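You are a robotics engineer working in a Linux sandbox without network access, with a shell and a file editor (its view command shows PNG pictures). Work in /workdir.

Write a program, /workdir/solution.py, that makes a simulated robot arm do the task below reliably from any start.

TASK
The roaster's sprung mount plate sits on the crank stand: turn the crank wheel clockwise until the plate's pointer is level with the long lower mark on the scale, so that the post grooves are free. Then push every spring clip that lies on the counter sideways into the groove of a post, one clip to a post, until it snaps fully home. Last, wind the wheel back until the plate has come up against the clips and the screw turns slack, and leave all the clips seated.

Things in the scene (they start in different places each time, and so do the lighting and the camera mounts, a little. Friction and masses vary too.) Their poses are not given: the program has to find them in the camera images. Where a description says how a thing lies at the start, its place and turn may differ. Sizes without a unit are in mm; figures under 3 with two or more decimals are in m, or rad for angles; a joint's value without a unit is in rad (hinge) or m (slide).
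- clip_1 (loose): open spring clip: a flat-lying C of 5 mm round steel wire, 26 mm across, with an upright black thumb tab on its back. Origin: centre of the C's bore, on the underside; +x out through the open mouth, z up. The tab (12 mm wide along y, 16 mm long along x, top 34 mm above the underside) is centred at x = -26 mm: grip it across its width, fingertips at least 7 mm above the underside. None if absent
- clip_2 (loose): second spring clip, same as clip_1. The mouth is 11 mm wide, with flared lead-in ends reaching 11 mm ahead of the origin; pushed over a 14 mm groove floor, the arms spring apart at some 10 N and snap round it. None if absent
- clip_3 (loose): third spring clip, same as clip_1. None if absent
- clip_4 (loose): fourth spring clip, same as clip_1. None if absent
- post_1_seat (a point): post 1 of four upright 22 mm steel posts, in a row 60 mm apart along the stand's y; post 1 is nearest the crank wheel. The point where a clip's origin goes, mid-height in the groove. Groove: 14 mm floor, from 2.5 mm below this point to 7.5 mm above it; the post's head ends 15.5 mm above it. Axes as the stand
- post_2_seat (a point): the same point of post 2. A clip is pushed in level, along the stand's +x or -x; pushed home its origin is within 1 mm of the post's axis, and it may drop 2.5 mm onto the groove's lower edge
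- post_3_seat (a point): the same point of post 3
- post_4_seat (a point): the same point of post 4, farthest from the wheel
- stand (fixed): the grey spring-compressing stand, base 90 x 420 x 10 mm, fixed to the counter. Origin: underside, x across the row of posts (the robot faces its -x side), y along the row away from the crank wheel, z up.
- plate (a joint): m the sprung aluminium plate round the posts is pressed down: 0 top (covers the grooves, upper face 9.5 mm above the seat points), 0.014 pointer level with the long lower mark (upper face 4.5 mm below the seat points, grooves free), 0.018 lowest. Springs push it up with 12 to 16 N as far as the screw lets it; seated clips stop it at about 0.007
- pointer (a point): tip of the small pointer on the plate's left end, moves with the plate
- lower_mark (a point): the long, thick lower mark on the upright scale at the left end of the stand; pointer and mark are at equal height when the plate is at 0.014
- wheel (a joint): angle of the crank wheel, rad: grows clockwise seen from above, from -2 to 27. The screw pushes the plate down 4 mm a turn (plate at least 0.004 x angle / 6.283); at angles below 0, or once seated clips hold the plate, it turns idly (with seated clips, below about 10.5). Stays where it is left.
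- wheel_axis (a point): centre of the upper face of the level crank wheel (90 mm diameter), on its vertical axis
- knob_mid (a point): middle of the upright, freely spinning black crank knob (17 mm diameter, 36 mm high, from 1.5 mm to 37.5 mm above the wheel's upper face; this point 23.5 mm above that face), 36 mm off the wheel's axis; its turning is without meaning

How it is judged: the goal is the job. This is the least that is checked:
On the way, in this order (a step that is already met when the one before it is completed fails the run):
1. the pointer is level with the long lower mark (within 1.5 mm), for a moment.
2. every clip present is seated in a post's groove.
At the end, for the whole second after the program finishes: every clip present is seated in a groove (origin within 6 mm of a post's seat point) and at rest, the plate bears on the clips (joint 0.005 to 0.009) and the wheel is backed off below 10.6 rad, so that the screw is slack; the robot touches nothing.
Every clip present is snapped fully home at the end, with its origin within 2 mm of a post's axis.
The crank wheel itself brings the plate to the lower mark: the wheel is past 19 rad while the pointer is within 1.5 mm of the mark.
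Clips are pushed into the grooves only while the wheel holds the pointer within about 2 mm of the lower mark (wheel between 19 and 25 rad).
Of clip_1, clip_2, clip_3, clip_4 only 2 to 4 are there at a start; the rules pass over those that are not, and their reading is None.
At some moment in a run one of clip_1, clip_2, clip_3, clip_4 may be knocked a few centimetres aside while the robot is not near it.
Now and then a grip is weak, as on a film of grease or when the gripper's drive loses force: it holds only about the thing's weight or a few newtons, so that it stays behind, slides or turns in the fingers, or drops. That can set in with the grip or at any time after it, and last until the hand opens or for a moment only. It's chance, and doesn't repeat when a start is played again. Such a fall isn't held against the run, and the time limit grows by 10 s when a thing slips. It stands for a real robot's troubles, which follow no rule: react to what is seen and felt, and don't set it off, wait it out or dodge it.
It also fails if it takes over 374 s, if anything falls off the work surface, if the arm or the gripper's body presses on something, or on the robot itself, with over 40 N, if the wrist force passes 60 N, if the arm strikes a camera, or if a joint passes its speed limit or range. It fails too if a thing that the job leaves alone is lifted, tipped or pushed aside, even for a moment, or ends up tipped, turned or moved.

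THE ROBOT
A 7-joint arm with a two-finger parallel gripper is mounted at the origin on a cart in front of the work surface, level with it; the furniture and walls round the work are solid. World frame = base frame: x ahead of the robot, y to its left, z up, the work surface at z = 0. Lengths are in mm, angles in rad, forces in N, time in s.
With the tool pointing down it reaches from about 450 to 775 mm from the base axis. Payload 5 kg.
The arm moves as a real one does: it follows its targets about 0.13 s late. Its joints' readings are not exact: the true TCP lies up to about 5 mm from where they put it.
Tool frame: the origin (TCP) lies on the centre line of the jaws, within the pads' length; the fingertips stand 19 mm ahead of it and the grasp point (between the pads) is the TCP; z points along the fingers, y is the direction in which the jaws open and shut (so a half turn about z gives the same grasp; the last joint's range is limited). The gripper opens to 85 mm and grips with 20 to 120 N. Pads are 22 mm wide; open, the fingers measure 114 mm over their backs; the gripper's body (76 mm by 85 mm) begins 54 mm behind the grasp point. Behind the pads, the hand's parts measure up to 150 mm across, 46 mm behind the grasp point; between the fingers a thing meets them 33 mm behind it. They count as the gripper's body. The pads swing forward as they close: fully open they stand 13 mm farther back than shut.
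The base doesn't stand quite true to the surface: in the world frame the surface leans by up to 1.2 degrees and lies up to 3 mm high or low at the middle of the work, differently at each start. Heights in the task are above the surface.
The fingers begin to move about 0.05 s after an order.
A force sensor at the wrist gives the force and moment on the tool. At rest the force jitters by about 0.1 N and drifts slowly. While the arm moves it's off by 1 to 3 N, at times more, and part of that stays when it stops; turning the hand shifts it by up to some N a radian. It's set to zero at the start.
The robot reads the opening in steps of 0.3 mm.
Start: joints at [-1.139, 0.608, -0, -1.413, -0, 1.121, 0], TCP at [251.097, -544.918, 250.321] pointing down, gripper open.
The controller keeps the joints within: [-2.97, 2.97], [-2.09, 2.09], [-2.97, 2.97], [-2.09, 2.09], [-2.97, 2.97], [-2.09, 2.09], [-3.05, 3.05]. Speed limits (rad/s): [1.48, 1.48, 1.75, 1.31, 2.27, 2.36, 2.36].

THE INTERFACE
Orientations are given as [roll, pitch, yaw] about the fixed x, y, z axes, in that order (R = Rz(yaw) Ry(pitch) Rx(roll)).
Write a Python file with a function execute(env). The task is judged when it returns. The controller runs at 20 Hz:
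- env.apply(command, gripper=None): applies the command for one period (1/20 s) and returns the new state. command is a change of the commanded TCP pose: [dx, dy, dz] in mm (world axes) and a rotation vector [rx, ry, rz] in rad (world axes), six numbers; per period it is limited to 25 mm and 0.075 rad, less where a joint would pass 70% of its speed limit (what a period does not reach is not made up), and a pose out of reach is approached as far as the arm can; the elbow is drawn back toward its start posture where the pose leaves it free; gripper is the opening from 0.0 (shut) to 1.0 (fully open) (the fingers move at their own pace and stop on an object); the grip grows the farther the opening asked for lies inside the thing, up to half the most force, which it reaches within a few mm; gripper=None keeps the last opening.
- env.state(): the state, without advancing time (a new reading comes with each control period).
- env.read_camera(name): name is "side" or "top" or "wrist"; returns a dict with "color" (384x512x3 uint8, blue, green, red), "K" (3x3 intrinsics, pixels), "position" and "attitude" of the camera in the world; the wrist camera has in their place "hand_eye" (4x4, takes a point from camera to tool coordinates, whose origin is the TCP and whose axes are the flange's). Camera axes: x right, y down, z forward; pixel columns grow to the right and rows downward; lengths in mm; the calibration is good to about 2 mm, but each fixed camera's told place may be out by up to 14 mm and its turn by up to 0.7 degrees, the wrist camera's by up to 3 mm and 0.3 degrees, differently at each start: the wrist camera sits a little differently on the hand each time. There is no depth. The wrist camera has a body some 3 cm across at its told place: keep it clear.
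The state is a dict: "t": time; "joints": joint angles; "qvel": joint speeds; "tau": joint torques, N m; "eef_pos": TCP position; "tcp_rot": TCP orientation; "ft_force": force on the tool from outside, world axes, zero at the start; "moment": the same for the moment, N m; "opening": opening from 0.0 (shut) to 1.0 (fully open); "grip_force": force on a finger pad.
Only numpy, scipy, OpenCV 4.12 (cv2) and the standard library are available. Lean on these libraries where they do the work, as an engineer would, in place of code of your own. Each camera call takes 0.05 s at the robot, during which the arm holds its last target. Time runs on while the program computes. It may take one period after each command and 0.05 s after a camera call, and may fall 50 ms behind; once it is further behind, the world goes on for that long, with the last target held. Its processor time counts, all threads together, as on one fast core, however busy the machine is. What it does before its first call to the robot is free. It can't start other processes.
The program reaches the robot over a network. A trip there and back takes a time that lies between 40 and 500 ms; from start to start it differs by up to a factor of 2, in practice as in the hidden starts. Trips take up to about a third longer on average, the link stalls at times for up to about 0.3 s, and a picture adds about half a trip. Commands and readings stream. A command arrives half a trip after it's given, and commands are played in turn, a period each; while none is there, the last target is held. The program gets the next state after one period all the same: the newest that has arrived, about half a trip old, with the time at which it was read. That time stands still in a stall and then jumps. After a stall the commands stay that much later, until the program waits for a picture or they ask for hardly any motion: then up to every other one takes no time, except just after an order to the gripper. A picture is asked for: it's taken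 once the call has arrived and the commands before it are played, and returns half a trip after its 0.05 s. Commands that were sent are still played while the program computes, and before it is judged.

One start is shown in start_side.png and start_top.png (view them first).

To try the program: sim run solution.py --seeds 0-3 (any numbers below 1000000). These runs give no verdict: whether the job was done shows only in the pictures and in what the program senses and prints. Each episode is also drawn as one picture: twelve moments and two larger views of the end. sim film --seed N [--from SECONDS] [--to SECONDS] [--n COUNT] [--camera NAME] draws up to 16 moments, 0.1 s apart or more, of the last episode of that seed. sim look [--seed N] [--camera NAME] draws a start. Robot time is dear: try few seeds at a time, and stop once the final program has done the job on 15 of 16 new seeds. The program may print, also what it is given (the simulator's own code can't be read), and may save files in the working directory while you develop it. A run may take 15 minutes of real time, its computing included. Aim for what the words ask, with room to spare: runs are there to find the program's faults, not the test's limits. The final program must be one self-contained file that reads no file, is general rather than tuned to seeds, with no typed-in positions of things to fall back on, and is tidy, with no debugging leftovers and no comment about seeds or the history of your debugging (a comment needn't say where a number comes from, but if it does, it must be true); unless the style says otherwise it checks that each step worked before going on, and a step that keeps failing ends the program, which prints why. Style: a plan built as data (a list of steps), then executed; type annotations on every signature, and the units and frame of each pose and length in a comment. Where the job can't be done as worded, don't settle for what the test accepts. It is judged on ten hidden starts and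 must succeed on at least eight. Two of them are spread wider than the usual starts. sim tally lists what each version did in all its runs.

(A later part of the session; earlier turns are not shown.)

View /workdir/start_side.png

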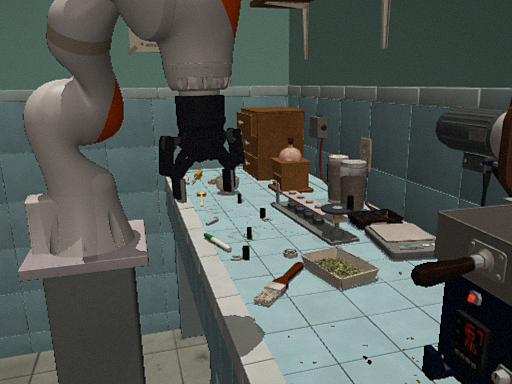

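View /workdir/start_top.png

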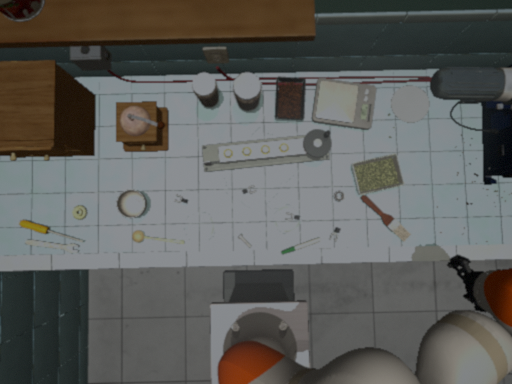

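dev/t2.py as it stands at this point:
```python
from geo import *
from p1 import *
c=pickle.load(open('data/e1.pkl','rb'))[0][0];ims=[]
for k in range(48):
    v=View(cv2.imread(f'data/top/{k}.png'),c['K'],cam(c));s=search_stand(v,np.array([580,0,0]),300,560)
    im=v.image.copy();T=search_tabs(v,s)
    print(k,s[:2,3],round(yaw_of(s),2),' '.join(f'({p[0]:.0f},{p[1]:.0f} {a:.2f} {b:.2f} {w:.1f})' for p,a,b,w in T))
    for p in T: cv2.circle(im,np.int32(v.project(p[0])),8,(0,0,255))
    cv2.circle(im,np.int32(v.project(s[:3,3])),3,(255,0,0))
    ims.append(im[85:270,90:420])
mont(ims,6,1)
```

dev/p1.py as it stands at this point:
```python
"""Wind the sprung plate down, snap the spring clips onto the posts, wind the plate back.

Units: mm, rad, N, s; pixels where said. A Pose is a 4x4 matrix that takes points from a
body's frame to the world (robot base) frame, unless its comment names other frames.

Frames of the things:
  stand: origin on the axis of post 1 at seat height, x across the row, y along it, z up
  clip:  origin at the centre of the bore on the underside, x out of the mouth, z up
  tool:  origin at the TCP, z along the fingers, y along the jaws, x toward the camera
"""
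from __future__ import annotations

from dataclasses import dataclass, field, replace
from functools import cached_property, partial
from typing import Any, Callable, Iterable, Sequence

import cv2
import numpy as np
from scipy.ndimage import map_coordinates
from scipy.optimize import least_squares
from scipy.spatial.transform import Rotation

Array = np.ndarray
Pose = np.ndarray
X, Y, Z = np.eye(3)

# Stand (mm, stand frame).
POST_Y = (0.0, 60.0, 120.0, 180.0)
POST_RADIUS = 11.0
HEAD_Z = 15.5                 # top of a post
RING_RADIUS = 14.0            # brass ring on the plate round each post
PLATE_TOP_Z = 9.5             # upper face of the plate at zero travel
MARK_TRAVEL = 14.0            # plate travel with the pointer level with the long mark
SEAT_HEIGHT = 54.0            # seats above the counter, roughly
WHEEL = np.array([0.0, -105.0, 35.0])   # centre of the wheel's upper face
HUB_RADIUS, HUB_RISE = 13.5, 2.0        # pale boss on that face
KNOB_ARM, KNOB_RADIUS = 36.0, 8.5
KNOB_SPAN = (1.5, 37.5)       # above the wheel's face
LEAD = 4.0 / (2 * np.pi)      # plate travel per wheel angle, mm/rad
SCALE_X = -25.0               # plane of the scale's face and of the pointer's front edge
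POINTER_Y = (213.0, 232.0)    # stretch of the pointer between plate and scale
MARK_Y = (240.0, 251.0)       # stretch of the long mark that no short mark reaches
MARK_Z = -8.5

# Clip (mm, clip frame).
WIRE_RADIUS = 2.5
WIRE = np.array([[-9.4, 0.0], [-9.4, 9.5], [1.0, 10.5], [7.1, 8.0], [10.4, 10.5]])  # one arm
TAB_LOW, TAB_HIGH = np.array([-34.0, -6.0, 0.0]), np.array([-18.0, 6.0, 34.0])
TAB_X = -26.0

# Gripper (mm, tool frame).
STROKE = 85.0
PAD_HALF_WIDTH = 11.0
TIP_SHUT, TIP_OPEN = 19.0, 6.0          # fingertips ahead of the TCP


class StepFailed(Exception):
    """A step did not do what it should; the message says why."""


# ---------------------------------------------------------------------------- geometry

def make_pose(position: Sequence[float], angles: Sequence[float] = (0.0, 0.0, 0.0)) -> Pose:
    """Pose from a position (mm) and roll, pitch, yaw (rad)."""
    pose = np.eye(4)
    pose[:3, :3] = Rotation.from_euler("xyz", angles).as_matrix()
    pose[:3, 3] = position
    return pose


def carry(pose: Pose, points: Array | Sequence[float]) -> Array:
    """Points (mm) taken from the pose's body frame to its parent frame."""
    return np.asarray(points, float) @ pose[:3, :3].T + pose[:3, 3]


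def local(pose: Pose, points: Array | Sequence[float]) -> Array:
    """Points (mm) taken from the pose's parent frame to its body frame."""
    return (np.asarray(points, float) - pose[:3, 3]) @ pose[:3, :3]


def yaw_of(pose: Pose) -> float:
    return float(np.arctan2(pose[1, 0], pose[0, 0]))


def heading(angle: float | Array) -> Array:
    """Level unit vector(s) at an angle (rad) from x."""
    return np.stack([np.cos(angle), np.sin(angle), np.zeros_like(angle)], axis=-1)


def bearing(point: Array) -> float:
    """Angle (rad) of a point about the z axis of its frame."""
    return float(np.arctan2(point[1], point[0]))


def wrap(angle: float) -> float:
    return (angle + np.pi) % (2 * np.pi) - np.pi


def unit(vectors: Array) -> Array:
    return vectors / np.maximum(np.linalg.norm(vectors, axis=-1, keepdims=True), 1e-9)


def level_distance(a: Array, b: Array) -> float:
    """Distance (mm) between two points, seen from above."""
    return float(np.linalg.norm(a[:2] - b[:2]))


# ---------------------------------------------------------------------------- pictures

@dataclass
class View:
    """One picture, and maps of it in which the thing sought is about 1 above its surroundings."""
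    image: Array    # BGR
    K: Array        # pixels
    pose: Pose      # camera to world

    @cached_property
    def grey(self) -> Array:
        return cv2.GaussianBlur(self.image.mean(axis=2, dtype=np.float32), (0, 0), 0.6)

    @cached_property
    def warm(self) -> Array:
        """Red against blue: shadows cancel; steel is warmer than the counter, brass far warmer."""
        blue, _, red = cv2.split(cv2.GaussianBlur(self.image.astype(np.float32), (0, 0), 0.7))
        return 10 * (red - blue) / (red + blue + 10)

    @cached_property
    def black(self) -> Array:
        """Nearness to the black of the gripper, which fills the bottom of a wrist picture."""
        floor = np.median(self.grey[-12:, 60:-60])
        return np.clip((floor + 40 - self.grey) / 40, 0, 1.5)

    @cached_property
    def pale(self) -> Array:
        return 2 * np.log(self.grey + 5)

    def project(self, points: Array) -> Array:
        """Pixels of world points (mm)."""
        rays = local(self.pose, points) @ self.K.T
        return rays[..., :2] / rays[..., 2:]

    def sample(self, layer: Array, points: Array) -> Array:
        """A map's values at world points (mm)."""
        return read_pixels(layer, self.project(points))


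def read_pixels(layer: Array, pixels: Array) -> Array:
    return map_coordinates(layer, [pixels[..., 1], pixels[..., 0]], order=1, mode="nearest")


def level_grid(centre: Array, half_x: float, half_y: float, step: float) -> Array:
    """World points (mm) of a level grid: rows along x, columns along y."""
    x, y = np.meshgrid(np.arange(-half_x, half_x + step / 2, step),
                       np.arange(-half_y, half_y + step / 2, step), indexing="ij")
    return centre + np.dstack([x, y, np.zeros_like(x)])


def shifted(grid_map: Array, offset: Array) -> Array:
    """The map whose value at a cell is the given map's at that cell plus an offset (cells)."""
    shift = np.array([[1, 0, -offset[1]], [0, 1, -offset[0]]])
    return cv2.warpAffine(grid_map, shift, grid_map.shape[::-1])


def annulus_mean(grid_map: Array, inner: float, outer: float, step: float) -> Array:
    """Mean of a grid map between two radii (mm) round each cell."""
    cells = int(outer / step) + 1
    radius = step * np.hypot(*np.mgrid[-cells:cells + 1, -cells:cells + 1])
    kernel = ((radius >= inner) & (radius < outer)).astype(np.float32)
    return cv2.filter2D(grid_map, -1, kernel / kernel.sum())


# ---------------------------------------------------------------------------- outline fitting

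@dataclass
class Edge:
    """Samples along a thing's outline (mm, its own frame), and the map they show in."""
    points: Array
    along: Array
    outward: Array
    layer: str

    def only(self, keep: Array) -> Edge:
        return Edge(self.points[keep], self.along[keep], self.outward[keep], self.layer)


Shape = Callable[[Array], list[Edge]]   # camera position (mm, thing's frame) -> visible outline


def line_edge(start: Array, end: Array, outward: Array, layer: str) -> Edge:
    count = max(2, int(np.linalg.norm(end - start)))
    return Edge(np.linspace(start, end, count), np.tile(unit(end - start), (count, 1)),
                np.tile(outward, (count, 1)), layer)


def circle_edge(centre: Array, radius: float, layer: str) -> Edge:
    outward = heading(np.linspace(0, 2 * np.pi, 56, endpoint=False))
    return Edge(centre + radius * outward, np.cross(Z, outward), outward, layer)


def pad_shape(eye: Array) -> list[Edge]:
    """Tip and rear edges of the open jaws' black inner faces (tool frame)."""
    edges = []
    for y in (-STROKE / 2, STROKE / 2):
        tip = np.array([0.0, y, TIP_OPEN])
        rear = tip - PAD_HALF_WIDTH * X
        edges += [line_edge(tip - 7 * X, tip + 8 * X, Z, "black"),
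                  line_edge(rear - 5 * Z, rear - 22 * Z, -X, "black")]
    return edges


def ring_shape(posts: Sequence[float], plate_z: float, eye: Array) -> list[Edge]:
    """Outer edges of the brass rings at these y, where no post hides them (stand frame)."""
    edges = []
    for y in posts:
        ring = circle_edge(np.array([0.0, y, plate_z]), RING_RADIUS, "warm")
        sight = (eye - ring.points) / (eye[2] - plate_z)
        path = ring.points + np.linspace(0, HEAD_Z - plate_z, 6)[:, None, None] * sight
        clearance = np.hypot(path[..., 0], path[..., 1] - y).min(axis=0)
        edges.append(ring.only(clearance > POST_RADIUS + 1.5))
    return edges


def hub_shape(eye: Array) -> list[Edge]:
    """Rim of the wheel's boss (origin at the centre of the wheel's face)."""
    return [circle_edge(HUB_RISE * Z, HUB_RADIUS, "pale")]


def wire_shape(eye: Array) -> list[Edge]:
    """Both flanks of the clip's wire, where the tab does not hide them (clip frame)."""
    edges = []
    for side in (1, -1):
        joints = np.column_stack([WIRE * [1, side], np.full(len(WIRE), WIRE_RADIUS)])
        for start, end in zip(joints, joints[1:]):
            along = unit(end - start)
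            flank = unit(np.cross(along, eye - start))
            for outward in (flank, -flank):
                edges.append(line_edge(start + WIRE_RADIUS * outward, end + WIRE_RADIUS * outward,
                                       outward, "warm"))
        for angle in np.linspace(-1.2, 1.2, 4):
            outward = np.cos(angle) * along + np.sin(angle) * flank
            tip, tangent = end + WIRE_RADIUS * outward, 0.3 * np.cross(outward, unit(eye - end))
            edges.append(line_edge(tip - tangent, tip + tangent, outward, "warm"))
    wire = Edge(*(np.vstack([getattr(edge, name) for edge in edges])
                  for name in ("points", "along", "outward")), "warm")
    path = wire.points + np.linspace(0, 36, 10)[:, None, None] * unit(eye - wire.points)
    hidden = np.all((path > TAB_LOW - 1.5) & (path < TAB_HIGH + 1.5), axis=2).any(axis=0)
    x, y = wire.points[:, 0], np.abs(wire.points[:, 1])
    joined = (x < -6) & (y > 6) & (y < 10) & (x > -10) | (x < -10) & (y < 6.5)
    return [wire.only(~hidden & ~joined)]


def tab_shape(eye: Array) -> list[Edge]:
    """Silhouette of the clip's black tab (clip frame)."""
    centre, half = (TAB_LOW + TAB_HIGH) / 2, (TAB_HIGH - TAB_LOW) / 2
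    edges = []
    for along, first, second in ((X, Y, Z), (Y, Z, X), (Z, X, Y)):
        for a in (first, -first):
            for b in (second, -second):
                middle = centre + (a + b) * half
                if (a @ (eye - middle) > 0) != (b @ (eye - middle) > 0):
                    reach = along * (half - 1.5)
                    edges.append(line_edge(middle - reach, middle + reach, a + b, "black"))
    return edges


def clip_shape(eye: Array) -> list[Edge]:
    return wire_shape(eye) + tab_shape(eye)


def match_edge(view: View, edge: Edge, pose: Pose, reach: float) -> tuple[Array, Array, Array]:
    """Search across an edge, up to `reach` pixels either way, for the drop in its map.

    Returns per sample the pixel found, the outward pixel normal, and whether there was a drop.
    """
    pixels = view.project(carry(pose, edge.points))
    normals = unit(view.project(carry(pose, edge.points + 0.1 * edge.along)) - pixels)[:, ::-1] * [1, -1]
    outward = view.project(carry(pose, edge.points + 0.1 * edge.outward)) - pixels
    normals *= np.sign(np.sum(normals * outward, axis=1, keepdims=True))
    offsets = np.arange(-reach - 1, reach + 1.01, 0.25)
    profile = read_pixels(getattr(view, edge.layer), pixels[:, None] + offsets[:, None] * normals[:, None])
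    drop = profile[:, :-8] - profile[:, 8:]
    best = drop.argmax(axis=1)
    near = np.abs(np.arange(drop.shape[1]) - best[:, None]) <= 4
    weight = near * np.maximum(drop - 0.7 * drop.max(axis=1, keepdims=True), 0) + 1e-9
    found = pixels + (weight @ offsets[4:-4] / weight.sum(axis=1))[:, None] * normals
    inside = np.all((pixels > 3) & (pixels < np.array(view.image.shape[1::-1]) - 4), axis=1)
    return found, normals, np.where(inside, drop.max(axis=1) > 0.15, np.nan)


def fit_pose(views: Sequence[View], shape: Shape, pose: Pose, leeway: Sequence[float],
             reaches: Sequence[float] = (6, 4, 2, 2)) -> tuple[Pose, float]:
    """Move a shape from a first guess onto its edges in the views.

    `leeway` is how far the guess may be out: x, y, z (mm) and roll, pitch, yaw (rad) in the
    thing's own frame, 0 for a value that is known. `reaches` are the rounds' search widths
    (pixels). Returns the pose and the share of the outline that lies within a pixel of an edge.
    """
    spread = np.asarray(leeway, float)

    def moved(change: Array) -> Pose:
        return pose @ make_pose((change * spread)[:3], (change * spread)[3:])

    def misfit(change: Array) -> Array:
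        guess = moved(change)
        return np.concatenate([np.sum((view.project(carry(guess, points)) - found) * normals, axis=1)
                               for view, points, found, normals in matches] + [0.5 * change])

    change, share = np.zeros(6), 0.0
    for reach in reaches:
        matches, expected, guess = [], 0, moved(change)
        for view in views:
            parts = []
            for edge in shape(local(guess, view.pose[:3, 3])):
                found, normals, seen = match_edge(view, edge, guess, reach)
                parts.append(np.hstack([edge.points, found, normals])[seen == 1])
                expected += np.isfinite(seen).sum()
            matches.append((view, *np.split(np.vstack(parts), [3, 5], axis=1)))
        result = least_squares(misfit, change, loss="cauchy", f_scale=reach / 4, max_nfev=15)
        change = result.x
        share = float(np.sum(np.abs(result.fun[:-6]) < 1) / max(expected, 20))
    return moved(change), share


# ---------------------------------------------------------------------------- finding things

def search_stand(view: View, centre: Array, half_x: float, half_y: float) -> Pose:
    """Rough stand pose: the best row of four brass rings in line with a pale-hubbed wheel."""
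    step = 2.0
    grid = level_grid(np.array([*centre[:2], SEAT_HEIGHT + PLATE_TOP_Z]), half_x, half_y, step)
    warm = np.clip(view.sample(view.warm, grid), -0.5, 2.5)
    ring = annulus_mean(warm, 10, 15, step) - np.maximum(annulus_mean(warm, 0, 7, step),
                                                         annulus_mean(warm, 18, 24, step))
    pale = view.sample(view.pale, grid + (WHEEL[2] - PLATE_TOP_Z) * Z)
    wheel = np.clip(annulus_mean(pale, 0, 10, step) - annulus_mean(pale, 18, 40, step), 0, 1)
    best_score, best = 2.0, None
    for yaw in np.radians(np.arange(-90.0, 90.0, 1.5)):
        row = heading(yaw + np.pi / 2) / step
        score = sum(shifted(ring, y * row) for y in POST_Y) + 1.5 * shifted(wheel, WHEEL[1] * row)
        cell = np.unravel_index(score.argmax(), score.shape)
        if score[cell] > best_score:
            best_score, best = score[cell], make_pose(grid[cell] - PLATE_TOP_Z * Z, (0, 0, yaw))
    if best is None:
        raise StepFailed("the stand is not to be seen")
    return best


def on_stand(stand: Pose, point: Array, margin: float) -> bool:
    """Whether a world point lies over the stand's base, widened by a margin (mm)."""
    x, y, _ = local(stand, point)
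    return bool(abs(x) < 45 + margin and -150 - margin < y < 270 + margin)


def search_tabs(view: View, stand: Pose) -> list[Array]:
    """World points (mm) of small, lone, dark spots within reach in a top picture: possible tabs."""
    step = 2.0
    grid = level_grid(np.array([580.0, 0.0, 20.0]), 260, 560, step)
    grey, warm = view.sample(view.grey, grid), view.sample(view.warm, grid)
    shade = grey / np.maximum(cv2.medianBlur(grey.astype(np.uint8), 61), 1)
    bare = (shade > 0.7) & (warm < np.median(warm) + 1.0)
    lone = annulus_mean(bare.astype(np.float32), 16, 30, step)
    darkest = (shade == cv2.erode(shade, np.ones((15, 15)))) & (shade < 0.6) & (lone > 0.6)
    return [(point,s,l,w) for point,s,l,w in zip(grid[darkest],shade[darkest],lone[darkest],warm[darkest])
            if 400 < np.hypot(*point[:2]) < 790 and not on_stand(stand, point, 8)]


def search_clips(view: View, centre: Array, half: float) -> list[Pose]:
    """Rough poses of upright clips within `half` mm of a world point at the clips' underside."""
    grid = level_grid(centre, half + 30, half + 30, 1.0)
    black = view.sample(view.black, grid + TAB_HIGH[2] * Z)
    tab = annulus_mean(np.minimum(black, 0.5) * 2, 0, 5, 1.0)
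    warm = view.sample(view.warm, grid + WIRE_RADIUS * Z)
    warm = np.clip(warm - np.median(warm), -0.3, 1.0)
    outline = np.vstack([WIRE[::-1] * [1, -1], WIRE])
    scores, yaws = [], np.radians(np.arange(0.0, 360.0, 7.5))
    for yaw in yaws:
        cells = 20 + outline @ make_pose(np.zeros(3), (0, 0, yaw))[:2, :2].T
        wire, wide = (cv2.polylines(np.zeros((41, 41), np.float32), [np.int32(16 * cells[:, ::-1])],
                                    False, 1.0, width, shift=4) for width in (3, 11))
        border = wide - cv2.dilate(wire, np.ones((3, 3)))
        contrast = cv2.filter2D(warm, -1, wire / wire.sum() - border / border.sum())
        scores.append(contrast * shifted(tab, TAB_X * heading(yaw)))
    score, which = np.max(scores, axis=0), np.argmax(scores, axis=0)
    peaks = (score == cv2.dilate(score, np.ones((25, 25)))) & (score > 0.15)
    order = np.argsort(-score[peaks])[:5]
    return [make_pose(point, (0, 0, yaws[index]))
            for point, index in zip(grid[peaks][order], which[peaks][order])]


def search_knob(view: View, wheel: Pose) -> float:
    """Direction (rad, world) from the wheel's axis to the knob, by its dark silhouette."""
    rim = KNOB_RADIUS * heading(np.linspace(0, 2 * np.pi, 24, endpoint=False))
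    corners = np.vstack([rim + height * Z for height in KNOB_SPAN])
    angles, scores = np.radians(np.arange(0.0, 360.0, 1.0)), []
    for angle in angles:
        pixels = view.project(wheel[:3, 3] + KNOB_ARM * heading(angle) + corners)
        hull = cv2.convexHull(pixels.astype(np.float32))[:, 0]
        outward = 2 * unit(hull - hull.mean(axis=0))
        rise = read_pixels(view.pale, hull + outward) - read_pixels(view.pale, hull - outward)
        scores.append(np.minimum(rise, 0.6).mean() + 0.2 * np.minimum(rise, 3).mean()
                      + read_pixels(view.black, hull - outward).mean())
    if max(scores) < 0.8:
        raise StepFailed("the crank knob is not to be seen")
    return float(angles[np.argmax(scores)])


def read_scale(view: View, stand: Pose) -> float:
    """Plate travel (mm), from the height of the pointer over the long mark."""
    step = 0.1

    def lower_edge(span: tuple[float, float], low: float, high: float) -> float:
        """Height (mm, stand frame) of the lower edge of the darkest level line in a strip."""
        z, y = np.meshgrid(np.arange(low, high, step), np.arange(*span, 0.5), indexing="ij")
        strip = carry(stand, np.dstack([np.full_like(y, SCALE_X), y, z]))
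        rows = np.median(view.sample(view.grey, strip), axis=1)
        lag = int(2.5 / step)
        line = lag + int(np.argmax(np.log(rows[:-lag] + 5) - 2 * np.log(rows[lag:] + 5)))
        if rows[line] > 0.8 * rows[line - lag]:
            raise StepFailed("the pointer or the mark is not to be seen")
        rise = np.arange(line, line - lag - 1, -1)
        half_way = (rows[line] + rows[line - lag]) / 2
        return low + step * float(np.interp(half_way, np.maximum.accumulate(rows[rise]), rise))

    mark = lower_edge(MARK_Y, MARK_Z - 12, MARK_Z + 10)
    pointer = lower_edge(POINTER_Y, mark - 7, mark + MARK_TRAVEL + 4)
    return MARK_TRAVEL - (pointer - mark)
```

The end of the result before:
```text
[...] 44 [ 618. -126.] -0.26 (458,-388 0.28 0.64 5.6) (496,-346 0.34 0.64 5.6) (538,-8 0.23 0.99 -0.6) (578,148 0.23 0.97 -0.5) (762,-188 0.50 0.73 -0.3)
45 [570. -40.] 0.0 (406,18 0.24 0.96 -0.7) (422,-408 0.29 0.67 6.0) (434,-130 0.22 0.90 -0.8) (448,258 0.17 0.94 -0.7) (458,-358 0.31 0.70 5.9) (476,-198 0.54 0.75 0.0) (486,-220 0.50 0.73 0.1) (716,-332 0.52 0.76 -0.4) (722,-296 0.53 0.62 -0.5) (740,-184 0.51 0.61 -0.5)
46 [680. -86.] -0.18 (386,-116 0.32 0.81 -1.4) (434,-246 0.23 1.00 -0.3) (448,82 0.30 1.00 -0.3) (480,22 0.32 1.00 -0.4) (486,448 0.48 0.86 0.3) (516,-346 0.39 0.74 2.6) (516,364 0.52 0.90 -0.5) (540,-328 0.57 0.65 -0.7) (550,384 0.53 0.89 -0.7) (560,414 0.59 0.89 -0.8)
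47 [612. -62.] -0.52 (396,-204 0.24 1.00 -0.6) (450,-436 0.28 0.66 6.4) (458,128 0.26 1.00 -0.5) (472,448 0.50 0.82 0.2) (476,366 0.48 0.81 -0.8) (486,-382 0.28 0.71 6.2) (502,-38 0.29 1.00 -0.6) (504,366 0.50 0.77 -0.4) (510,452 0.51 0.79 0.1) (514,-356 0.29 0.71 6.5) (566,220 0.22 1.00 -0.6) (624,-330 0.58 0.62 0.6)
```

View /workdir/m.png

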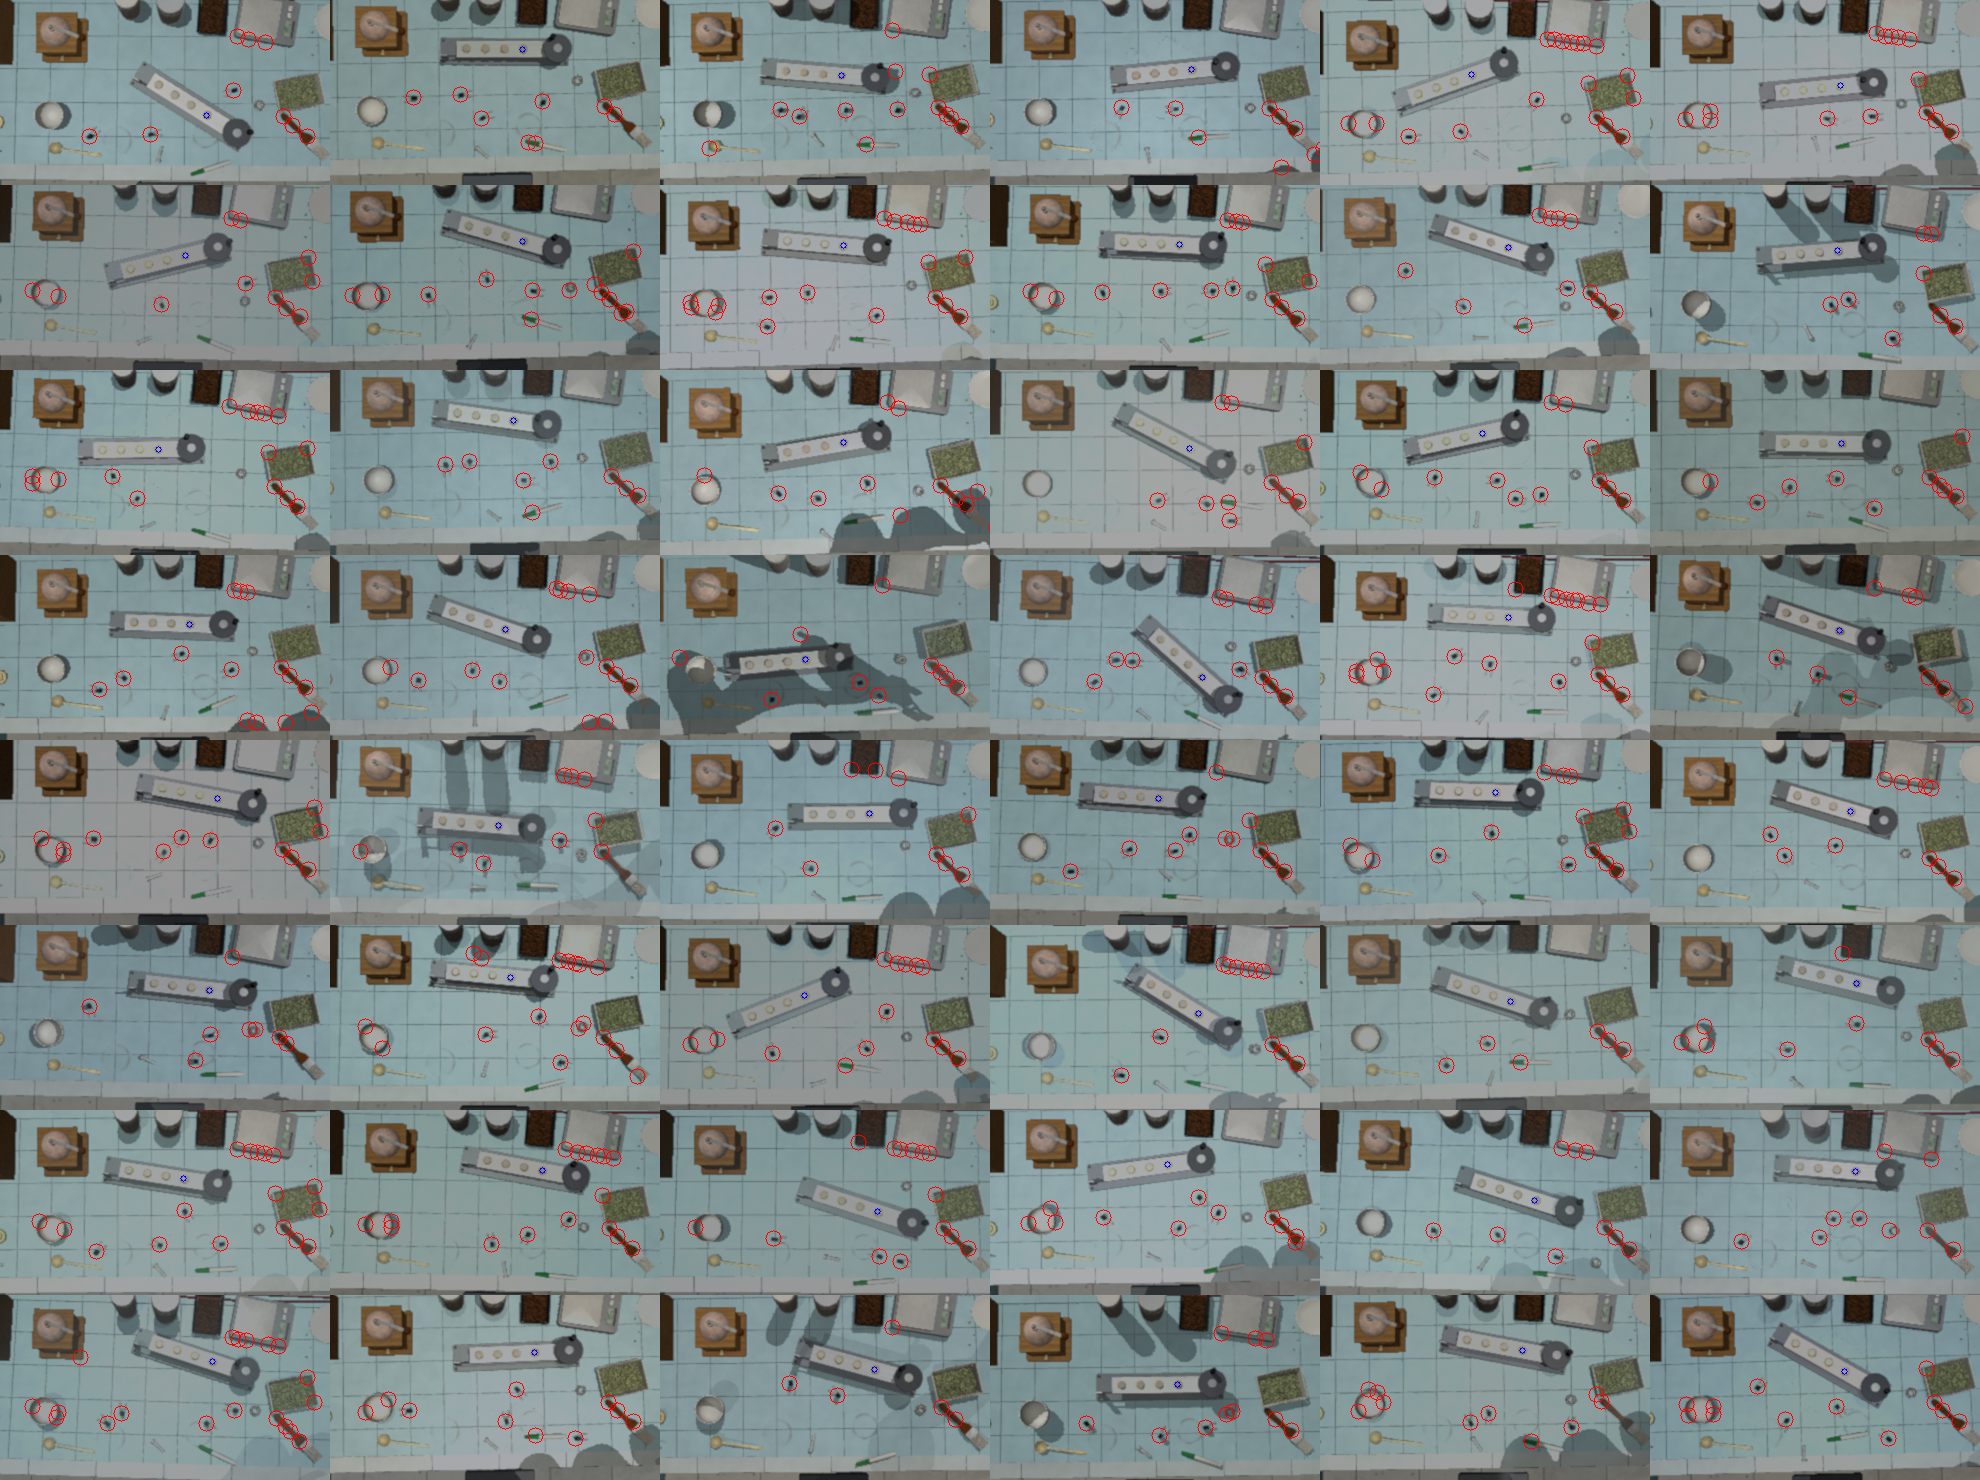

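```bash
cd /workdir; python3 - <<'E'
s=open('dev/p1.py').read()
a=s.index('def search_tabs');b=s.index('def search_clips')
s=s[:a]+'''def search_tabs(view: View, stand: Pose) -> list[Array]:
    """World points (mm) of small spots darker than all round them in a top picture: possible tabs."""
    grid = level_grid(np.array([580.0, 0.0, 20.0]), 260, 560, 2.0)
    grey, warm = view.sample(view.grey, grid), view.sample(view.warm, grid)
    collar = cv2.circle(np.zeros((17, 17), np.uint8), (8, 8), 8, 1)
    shade = grey / np.maximum(cv2.erode(grey, collar), 1)
    spots = (shade == cv2.erode(shade, np.ones((15, 15)))) & (shade < 0.92) & (warm < 1.0)
    dark=grey / np.maximum(cv2.medianBlur(grey.astype(np.uint8), 61), 1);spots&=dark<.7
    return [(point,s,l,w) for point,s,l,w in zip(grid[spots],shade[spots],dark[spots],warm[spots])
            if 390 < np.hypot(*point[:2]) < 790 and not on_stand(stand, point, 8)]


'''+s[b:]
open('dev/p1.py','w').write(s)
E
python3 dev/t2.py
```

```text
0 [488. -98.] -0.58 (422,278 0.30 0.21 -0.3) (428,78 0.43 0.32 -0.5) (522,-260 0.87 0.66 0.0) (570,-192 0.28 0.25 -0.5) (728,-294 0.90 0.55 -0.6) (746,-206 0.87 0.56 -0.4) (766,-158 0.85 0.18 0.8)
1 [700. -56.] 0.0 (398,-432 0.92 0.68 -0.0) (480,76 0.33 0.27 -0.6) (482,396 0.92 0.60 -0.2) (530,-120 0.25 0.19 -0.5) (548,300 0.26 0.19 -0.4) (556,146 0.24 0.19 -0.3) (606,-248 0.91 0.67 0.2)
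2 [616. -20.] -0.08 (378,378 0.90 0.68 0.1) (404,376 0.83 0.65 -0.2) (426,66 0.85 0.69 -0.5) (466,560 0.74 0.69 -0.7) (486,118 0.44 0.26 -0.4) (506,-204 0.30 0.20 -0.2) (506,-34 0.45 0.27 -0.4) (508,178 0.42 0.25 -0.4) (556,-268 0.87 0.64 0.1) (766,-188 0.90 0.55 -0.3)
3 [634. -84.] 0.1 (502,-278 0.87 0.63 -0.1) (510,-34 0.51 0.41 -0.5) (514,-262 0.91 0.62 -0.2) (514,142 0.46 0.38 -0.4)
4 [618.  76.] 0.34 (420,282 0.33 0.28 -0.4) (438,114 0.35 0.30 -0.4) (468,-232 0.87 0.63 -0.1) (486,-218 0.90 0.65 -0.1) (540,-136 0.31 0.27 -0.5) (732,-218 0.89 0.52 -0.4)
5 [582. -48.] 0.1 (472,376 0.92 0.58 -0.3) (478,-6 0.48 0.38 -0.1) (486,-152 0.43 0.33 -0.1) (522,-236 0.90 0.63 -0.1) (538,-252 0.88 0.63 -0.1) (746,-222 0.91 0.55 -0.1) (756,-170 0.85 0.48 -0.3)
6 [630. -32.] 0.24 (474,44 0.52 0.45 -0.4) (546,-234 0.49 0.41 -0.5)
7 [676. -56.] -0.29 (320,-302 0.86 0.63 -0.2) (506,252 0.36 0.27 -0.4) (520,-92 0.38 0.29 -0.5) (558,60 0.43 0.34 -0.4)
8 [664. -26.] -0.08 (358,-550 0.88 0.64 -0.7) (404,222 0.39 0.31 -0.2) (440,-132 0.36 0.30 -0.2) (472,382 0.90 0.49 -0.2) (500,216 0.40 0.32 -0.0) (516,92 0.40 0.35 -0.1) (548,-240 0.91 0.65 -0.1) (742,-238 0.90 0.52 -0.0) (752,-172 0.87 0.54 -0.1)
9 [666. -46.] -0.05 (478,550 0.89 0.67 0.1) (514,204 0.34 0.27 -0.5) (518,-152 0.35 0.28 -0.6) (518,16 0.36 0.31 -0.6) (528,-218 0.29 0.22 -0.5)
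10 [656. -42.] -0.31 (470,-214 0.90 0.65 -0.0) (470,106 0.52 0.44 -0.7) (528,-234 0.36 0.26 -0.6) (586,292 0.42 0.37 -0.7) (756,-210 0.92 0.59 -0.2)
11 [646. -40.] 0.08 (352,386 0.89 0.70 -0.8) (366,-216 0.27 0.19 -0.6) (474,-18 0.36 0.24 -0.7) (492,-460 0.90 0.62 -1.0) (492,-74 0.32 0.21 -0.6) (590,-396 0.85 0.58 1.0)
12 [604.  54.] 0.0 (448,124 0.39 0.33 -0.4) (508,380 0.90 0.53 -0.5) (520,204 0.32 0.29 -0.4) (712,-334 0.91 0.51 -0.7) (726,-268 0.91 0.51 -0.6) (750,-174 0.87 0.50 -0.6)
13 [696. -26.] -0.13 (506,-60 0.52 0.47 -0.7) (556,194 0.52 0.44 -0.8) (566,-148 0.48 0.41 -0.8) (566,118 0.53 0.45 -0.7) (578,-238 0.86 0.64 -0.3)
14 [624. -26.] 0.16 (448,58 0.39 0.32 -0.5) (464,186 0.34 0.28 -0.4) (466,-278 0.83 0.63 0.1) (482,-258 0.82 0.66 -0.2) (498,-102 0.38 0.31 -0.5) (728,-306 0.92 0.62 -0.3) (742,-210 0.88 0.58 -0.3)
15 [604. -78.] -0.5 (374,-212 0.65 0.51 -0.1) (428,-134 0.59 0.47 -0.2) (442,24 0.56 0.51 -0.3) (484,374 0.91 0.64 -0.3) (762,-190 0.87 0.53 -0.4)
16 [654.  40.] 0.21 (446,-64 0.38 0.31 -0.7) (458,-148 0.27 0.23 -0.7) (506,-4 0.35 0.28 -0.5) (512,-258 0.92 0.65 -0.1) (516,198 0.31 0.25 -0.6) (752,-232 0.87 0.42 -0.5)
17 [620. -52.] -0.03 (412,-158 0.41 0.36 -0.5) (434,224 0.50 0.39 -0.5) (484,118 0.47 0.38 -0.4) (510,-38 0.46 0.38 -0.4)
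18 [634. -46.] -0.05 (400,368 0.89 0.68 0.2) (426,248 0.36 0.24 -0.5) (464,168 0.33 0.27 -0.4) (490,-182 0.29 0.27 -0.5) (540,-250 0.90 0.67 0.0) (544,-20 0.32 0.27 -0.4) (752,-194 0.88 0.58 -0.3)
19 [618.   0.] -0.34 (452,20 0.46 0.41 -0.8) (458,284 0.42 0.38 -0.8) (490,108 0.47 0.41 -0.7) (528,-266 0.82 0.57 -0.0) (738,-278 0.90 0.55 -0.4) (742,-254 0.86 0.52 -0.4) (746,-230 0.91 0.53 -0.3)
20 [522.  94.] 0.08 (384,-420 0.89 0.67 -0.5) (396,206 0.26 0.23 -0.5) (408,-142 0.61 0.57 -0.6) (448,-78 0.37 0.35 -0.6) (522,-216 0.92 0.67 -0.7) (532,-196 0.90 0.66 -0.8)
21 [ 466. -116.] -0.73 (442,436 0.90 0.68 -0.6) (452,232 0.52 0.43 -0.9) (486,390 0.90 0.67 -0.2) (492,-242 0.37 0.24 -0.8) (520,108 0.55 0.42 -0.9) (524,162 0.57 0.43 -0.9) (702,-300 0.91 0.47 -0.6)
22 [658. -42.] -0.05 (332,-552 0.90 0.65 -0.9) (408,202 0.40 0.33 -0.4) (450,-206 0.30 0.26 -0.3) (486,366 0.91 0.51 -0.4) (510,18 0.40 0.35 -0.4) (524,386 0.90 0.57 -0.6) (536,134 0.35 0.29 -0.3) (702,-348 0.91 0.57 -0.2) (722,-236 0.87 0.53 -0.2) (734,-184 0.88 0.60 -0.4)
23 [614. -44.] -0.34 (368,-450 0.89 0.58 -0.6) (372,-176 0.84 0.69 -0.8) (402,-74 0.90 0.38 -1.3) (410,-422 0.87 0.67 -0.5) (416,398 0.84 0.68 -0.5) (478,26 0.41 0.25 -0.6) (516,-210 0.87 0.61 0.0) (530,160 0.33 0.23 -0.5)
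24 [ 670. -136.] -0.18 (488,560 0.76 0.70 -0.0) (498,38 0.54 0.48 -0.2) (526,-256 0.89 0.64 -0.0) (538,-112 0.41 0.32 -0.3) (542,-272 0.92 0.64 -0.1) (544,266 0.37 0.30 -0.3) (548,-22 0.41 0.34 -0.3)
25 [584.  22.] -0.08 (464,68 0.57 0.42 -0.8) (496,-248 0.89 0.67 -0.6) (510,150 0.60 0.47 -0.7) (538,-180 0.46 0.34 -0.8) (616,-410 0.88 0.53 0.3)
26 [ 620. -108.] 0.0 (446,80 0.51 0.44 -0.7) (578,196 0.44 0.36 -0.8) (742,-210 0.89 0.58 -0.6)
27 [670.  20.] -0.08 (320,-382 0.74 0.69 -0.2) (438,308 0.31 0.24 -0.8) (504,-28 0.41 0.31 -0.7) (510,118 0.29 0.23 -0.6) (538,-218 0.85 0.58 -0.1) (542,-196 0.86 0.60 -0.1) (556,-78 0.29 0.21 -0.5) (562,-428 0.92 0.43 0.6) (746,-240 0.91 0.44 -0.6) (762,-166 0.84 0.43 -0.6)
28 [688.  -2.] -0.05 (372,-438 0.92 0.68 -0.3) (460,-236 0.37 0.26 -0.8) (490,186 0.34 0.31 -0.7) (534,-208 0.88 0.61 -0.2) (542,-308 0.90 0.66 1.0) (560,12 0.35 0.27 -0.7) (762,-162 0.92 0.46 -0.7)
29 [628. -82.] -0.29 (486,-266 0.90 0.67 0.1) (488,132 0.30 0.28 -0.5) (522,-32 0.33 0.28 -0.5) (556,180 0.30 0.26 -0.5) (712,-328 0.89 0.55 -0.3) (722,-276 0.91 0.57 -0.2) (726,-248 0.90 0.55 -0.3) (732,-218 0.91 0.57 -0.3) (736,-190 0.91 0.57 -0.4)
30 [ 648. -108.] -0.13 (422,-64 0.47 0.28 -0.7) (506,-112 0.46 0.29 -0.9) (520,-240 0.85 0.56 -0.7) (524,-262 0.90 0.60 -0.6) (602,282 0.50 0.31 -0.9) (762,-190 0.89 0.45 -0.7)
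31 [690. -18.] -0.1 (368,-430 0.88 0.61 -0.2) (418,-178 0.41 0.28 -0.5) (458,406 0.91 0.42 -0.9) (508,66 0.42 0.33 -0.5) (528,-238 0.89 0.57 -0.1) (538,452 0.91 0.42 0.2) (542,-256 0.89 0.60 -0.2) (566,-110 0.37 0.27 -0.5) (752,-174 0.91 0.40 -0.7)
32 [632.  98.] 0.37 (448,206 0.30 0.24 -0.6) (462,-102 0.32 0.27 -0.5) (502,-218 0.87 0.60 -0.4) (584,-166 0.24 0.20 -1.0) (732,-266 0.85 0.51 -0.6) (742,-206 0.87 0.49 -0.7) (752,-166 0.85 0.52 -0.7)
33 [ 572. -106.] -0.55 (376,144 0.36 0.23 -0.7) (460,-304 0.89 0.70 -0.1) (500,16 0.37 0.24 -0.7)
34 [612. -50.] -0.31 (410,160 0.50 0.43 -0.6) (480,28 0.54 0.46 -0.5) (574,-228 0.92 0.66 -0.2)
35 [ 670. -100.] -0.24 (458,124 0.57 0.44 -0.8) (542,-102 0.49 0.42 -0.9) (732,-280 0.90 0.62 -0.5)
36 [636. -28.] -0.16 (404,256 0.39 0.33 -0.5) (426,52 0.45 0.40 -0.6) (428,-148 0.43 0.38 -0.6) (450,556 0.91 0.70 0.3) (474,-260 0.92 0.70 -0.0) (534,-30 0.44 0.37 -0.5)
37 [ 662. -118.] -0.18 (428,44 0.35 0.30 -0.5) (460,-72 0.31 0.26 -0.3) (476,-244 0.91 0.64 0.0) (508,-206 0.26 0.22 -0.4) (706,-352 0.86 0.53 -0.5) (712,-324 0.91 0.54 -0.4) (736,-198 0.86 0.55 -0.5)
38 [ 530. -134.] -0.31 (372,-208 0.43 0.36 -0.6) (388,-142 0.44 0.37 -0.6) (446,198 0.50 0.40 -0.6) (590,-346 0.92 0.58 0.6) (742,-194 0.91 0.58 -0.6)
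39 [682.  -8.] 0.13 (480,-44 0.39 0.33 -0.5) (506,360 0.92 0.54 -0.2) (508,-256 0.92 0.65 -0.0) (518,202 0.36 0.30 -0.6) (530,-172 0.31 0.27 -0.5) (580,-110 0.33 0.29 -0.4)
40 [ 566. -126.] -0.31 (386,-200 0.52 0.42 -0.7) (458,-8 0.50 0.42 -0.7) (474,200 0.45 0.35 -0.9)
41 [660. -96.] -0.08 (436,276 0.36 0.31 -0.4) (450,16 0.54 0.46 -0.7) (470,-210 0.78 0.59 -0.3) (510,-26 0.51 0.44 -0.7) (512,-110 0.50 0.43 -0.6) (730,-196 0.92 0.59 -0.5)
42 [ 642. -118.] -0.31 (444,-100 0.53 0.42 -0.7) (446,222 0.58 0.42 -0.8) (480,-250 0.92 0.68 -0.3) (480,174 0.54 0.42 -0.7) (486,-194 0.45 0.39 -0.8)
43 [674. -94.] 0.05 (398,-234 0.44 0.32 0.0) (454,-2 0.45 0.34 -0.1) (490,316 0.36 0.28 -0.2) (552,-254 0.89 0.63 -0.0) (556,-234 0.88 0.61 0.2) (558,-38 0.42 0.33 -0.1)
44 [ 618. -126.] -0.26 (496,-286 0.90 0.67 0.1) (520,442 0.89 0.52 0.4) (538,-8 0.33 0.23 -0.6) (578,148 0.37 0.23 -0.5) (606,-324 0.92 0.55 1.0) (762,-188 0.90 0.50 -0.3)
45 [570. -40.] 0.0 (356,390 0.90 0.69 -0.6) (406,18 0.36 0.24 -0.7) (434,-130 0.33 0.22 -0.8) (448,258 0.29 0.17 -0.7) (476,-198 0.91 0.54 0.0) (508,-444 0.90 0.61 -1.0)
46 [680. -86.] -0.18 (434,-246 0.35 0.23 -0.3) (448,82 0.42 0.30 -0.3) (482,22 0.39 0.33 -0.4) (524,-230 0.91 0.61 -0.3) (550,384 0.88 0.53 -0.7) (560,414 0.90 0.59 -0.8)
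47 [612. -62.] -0.52 (320,-464 0.82 0.68 -0.3) (394,372 0.91 0.70 0.9) (396,-204 0.26 0.24 -0.6) (458,128 0.31 0.26 -0.5) (502,-38 0.33 0.29 -0.6) (564,220 0.26 0.22 -0.8)
```

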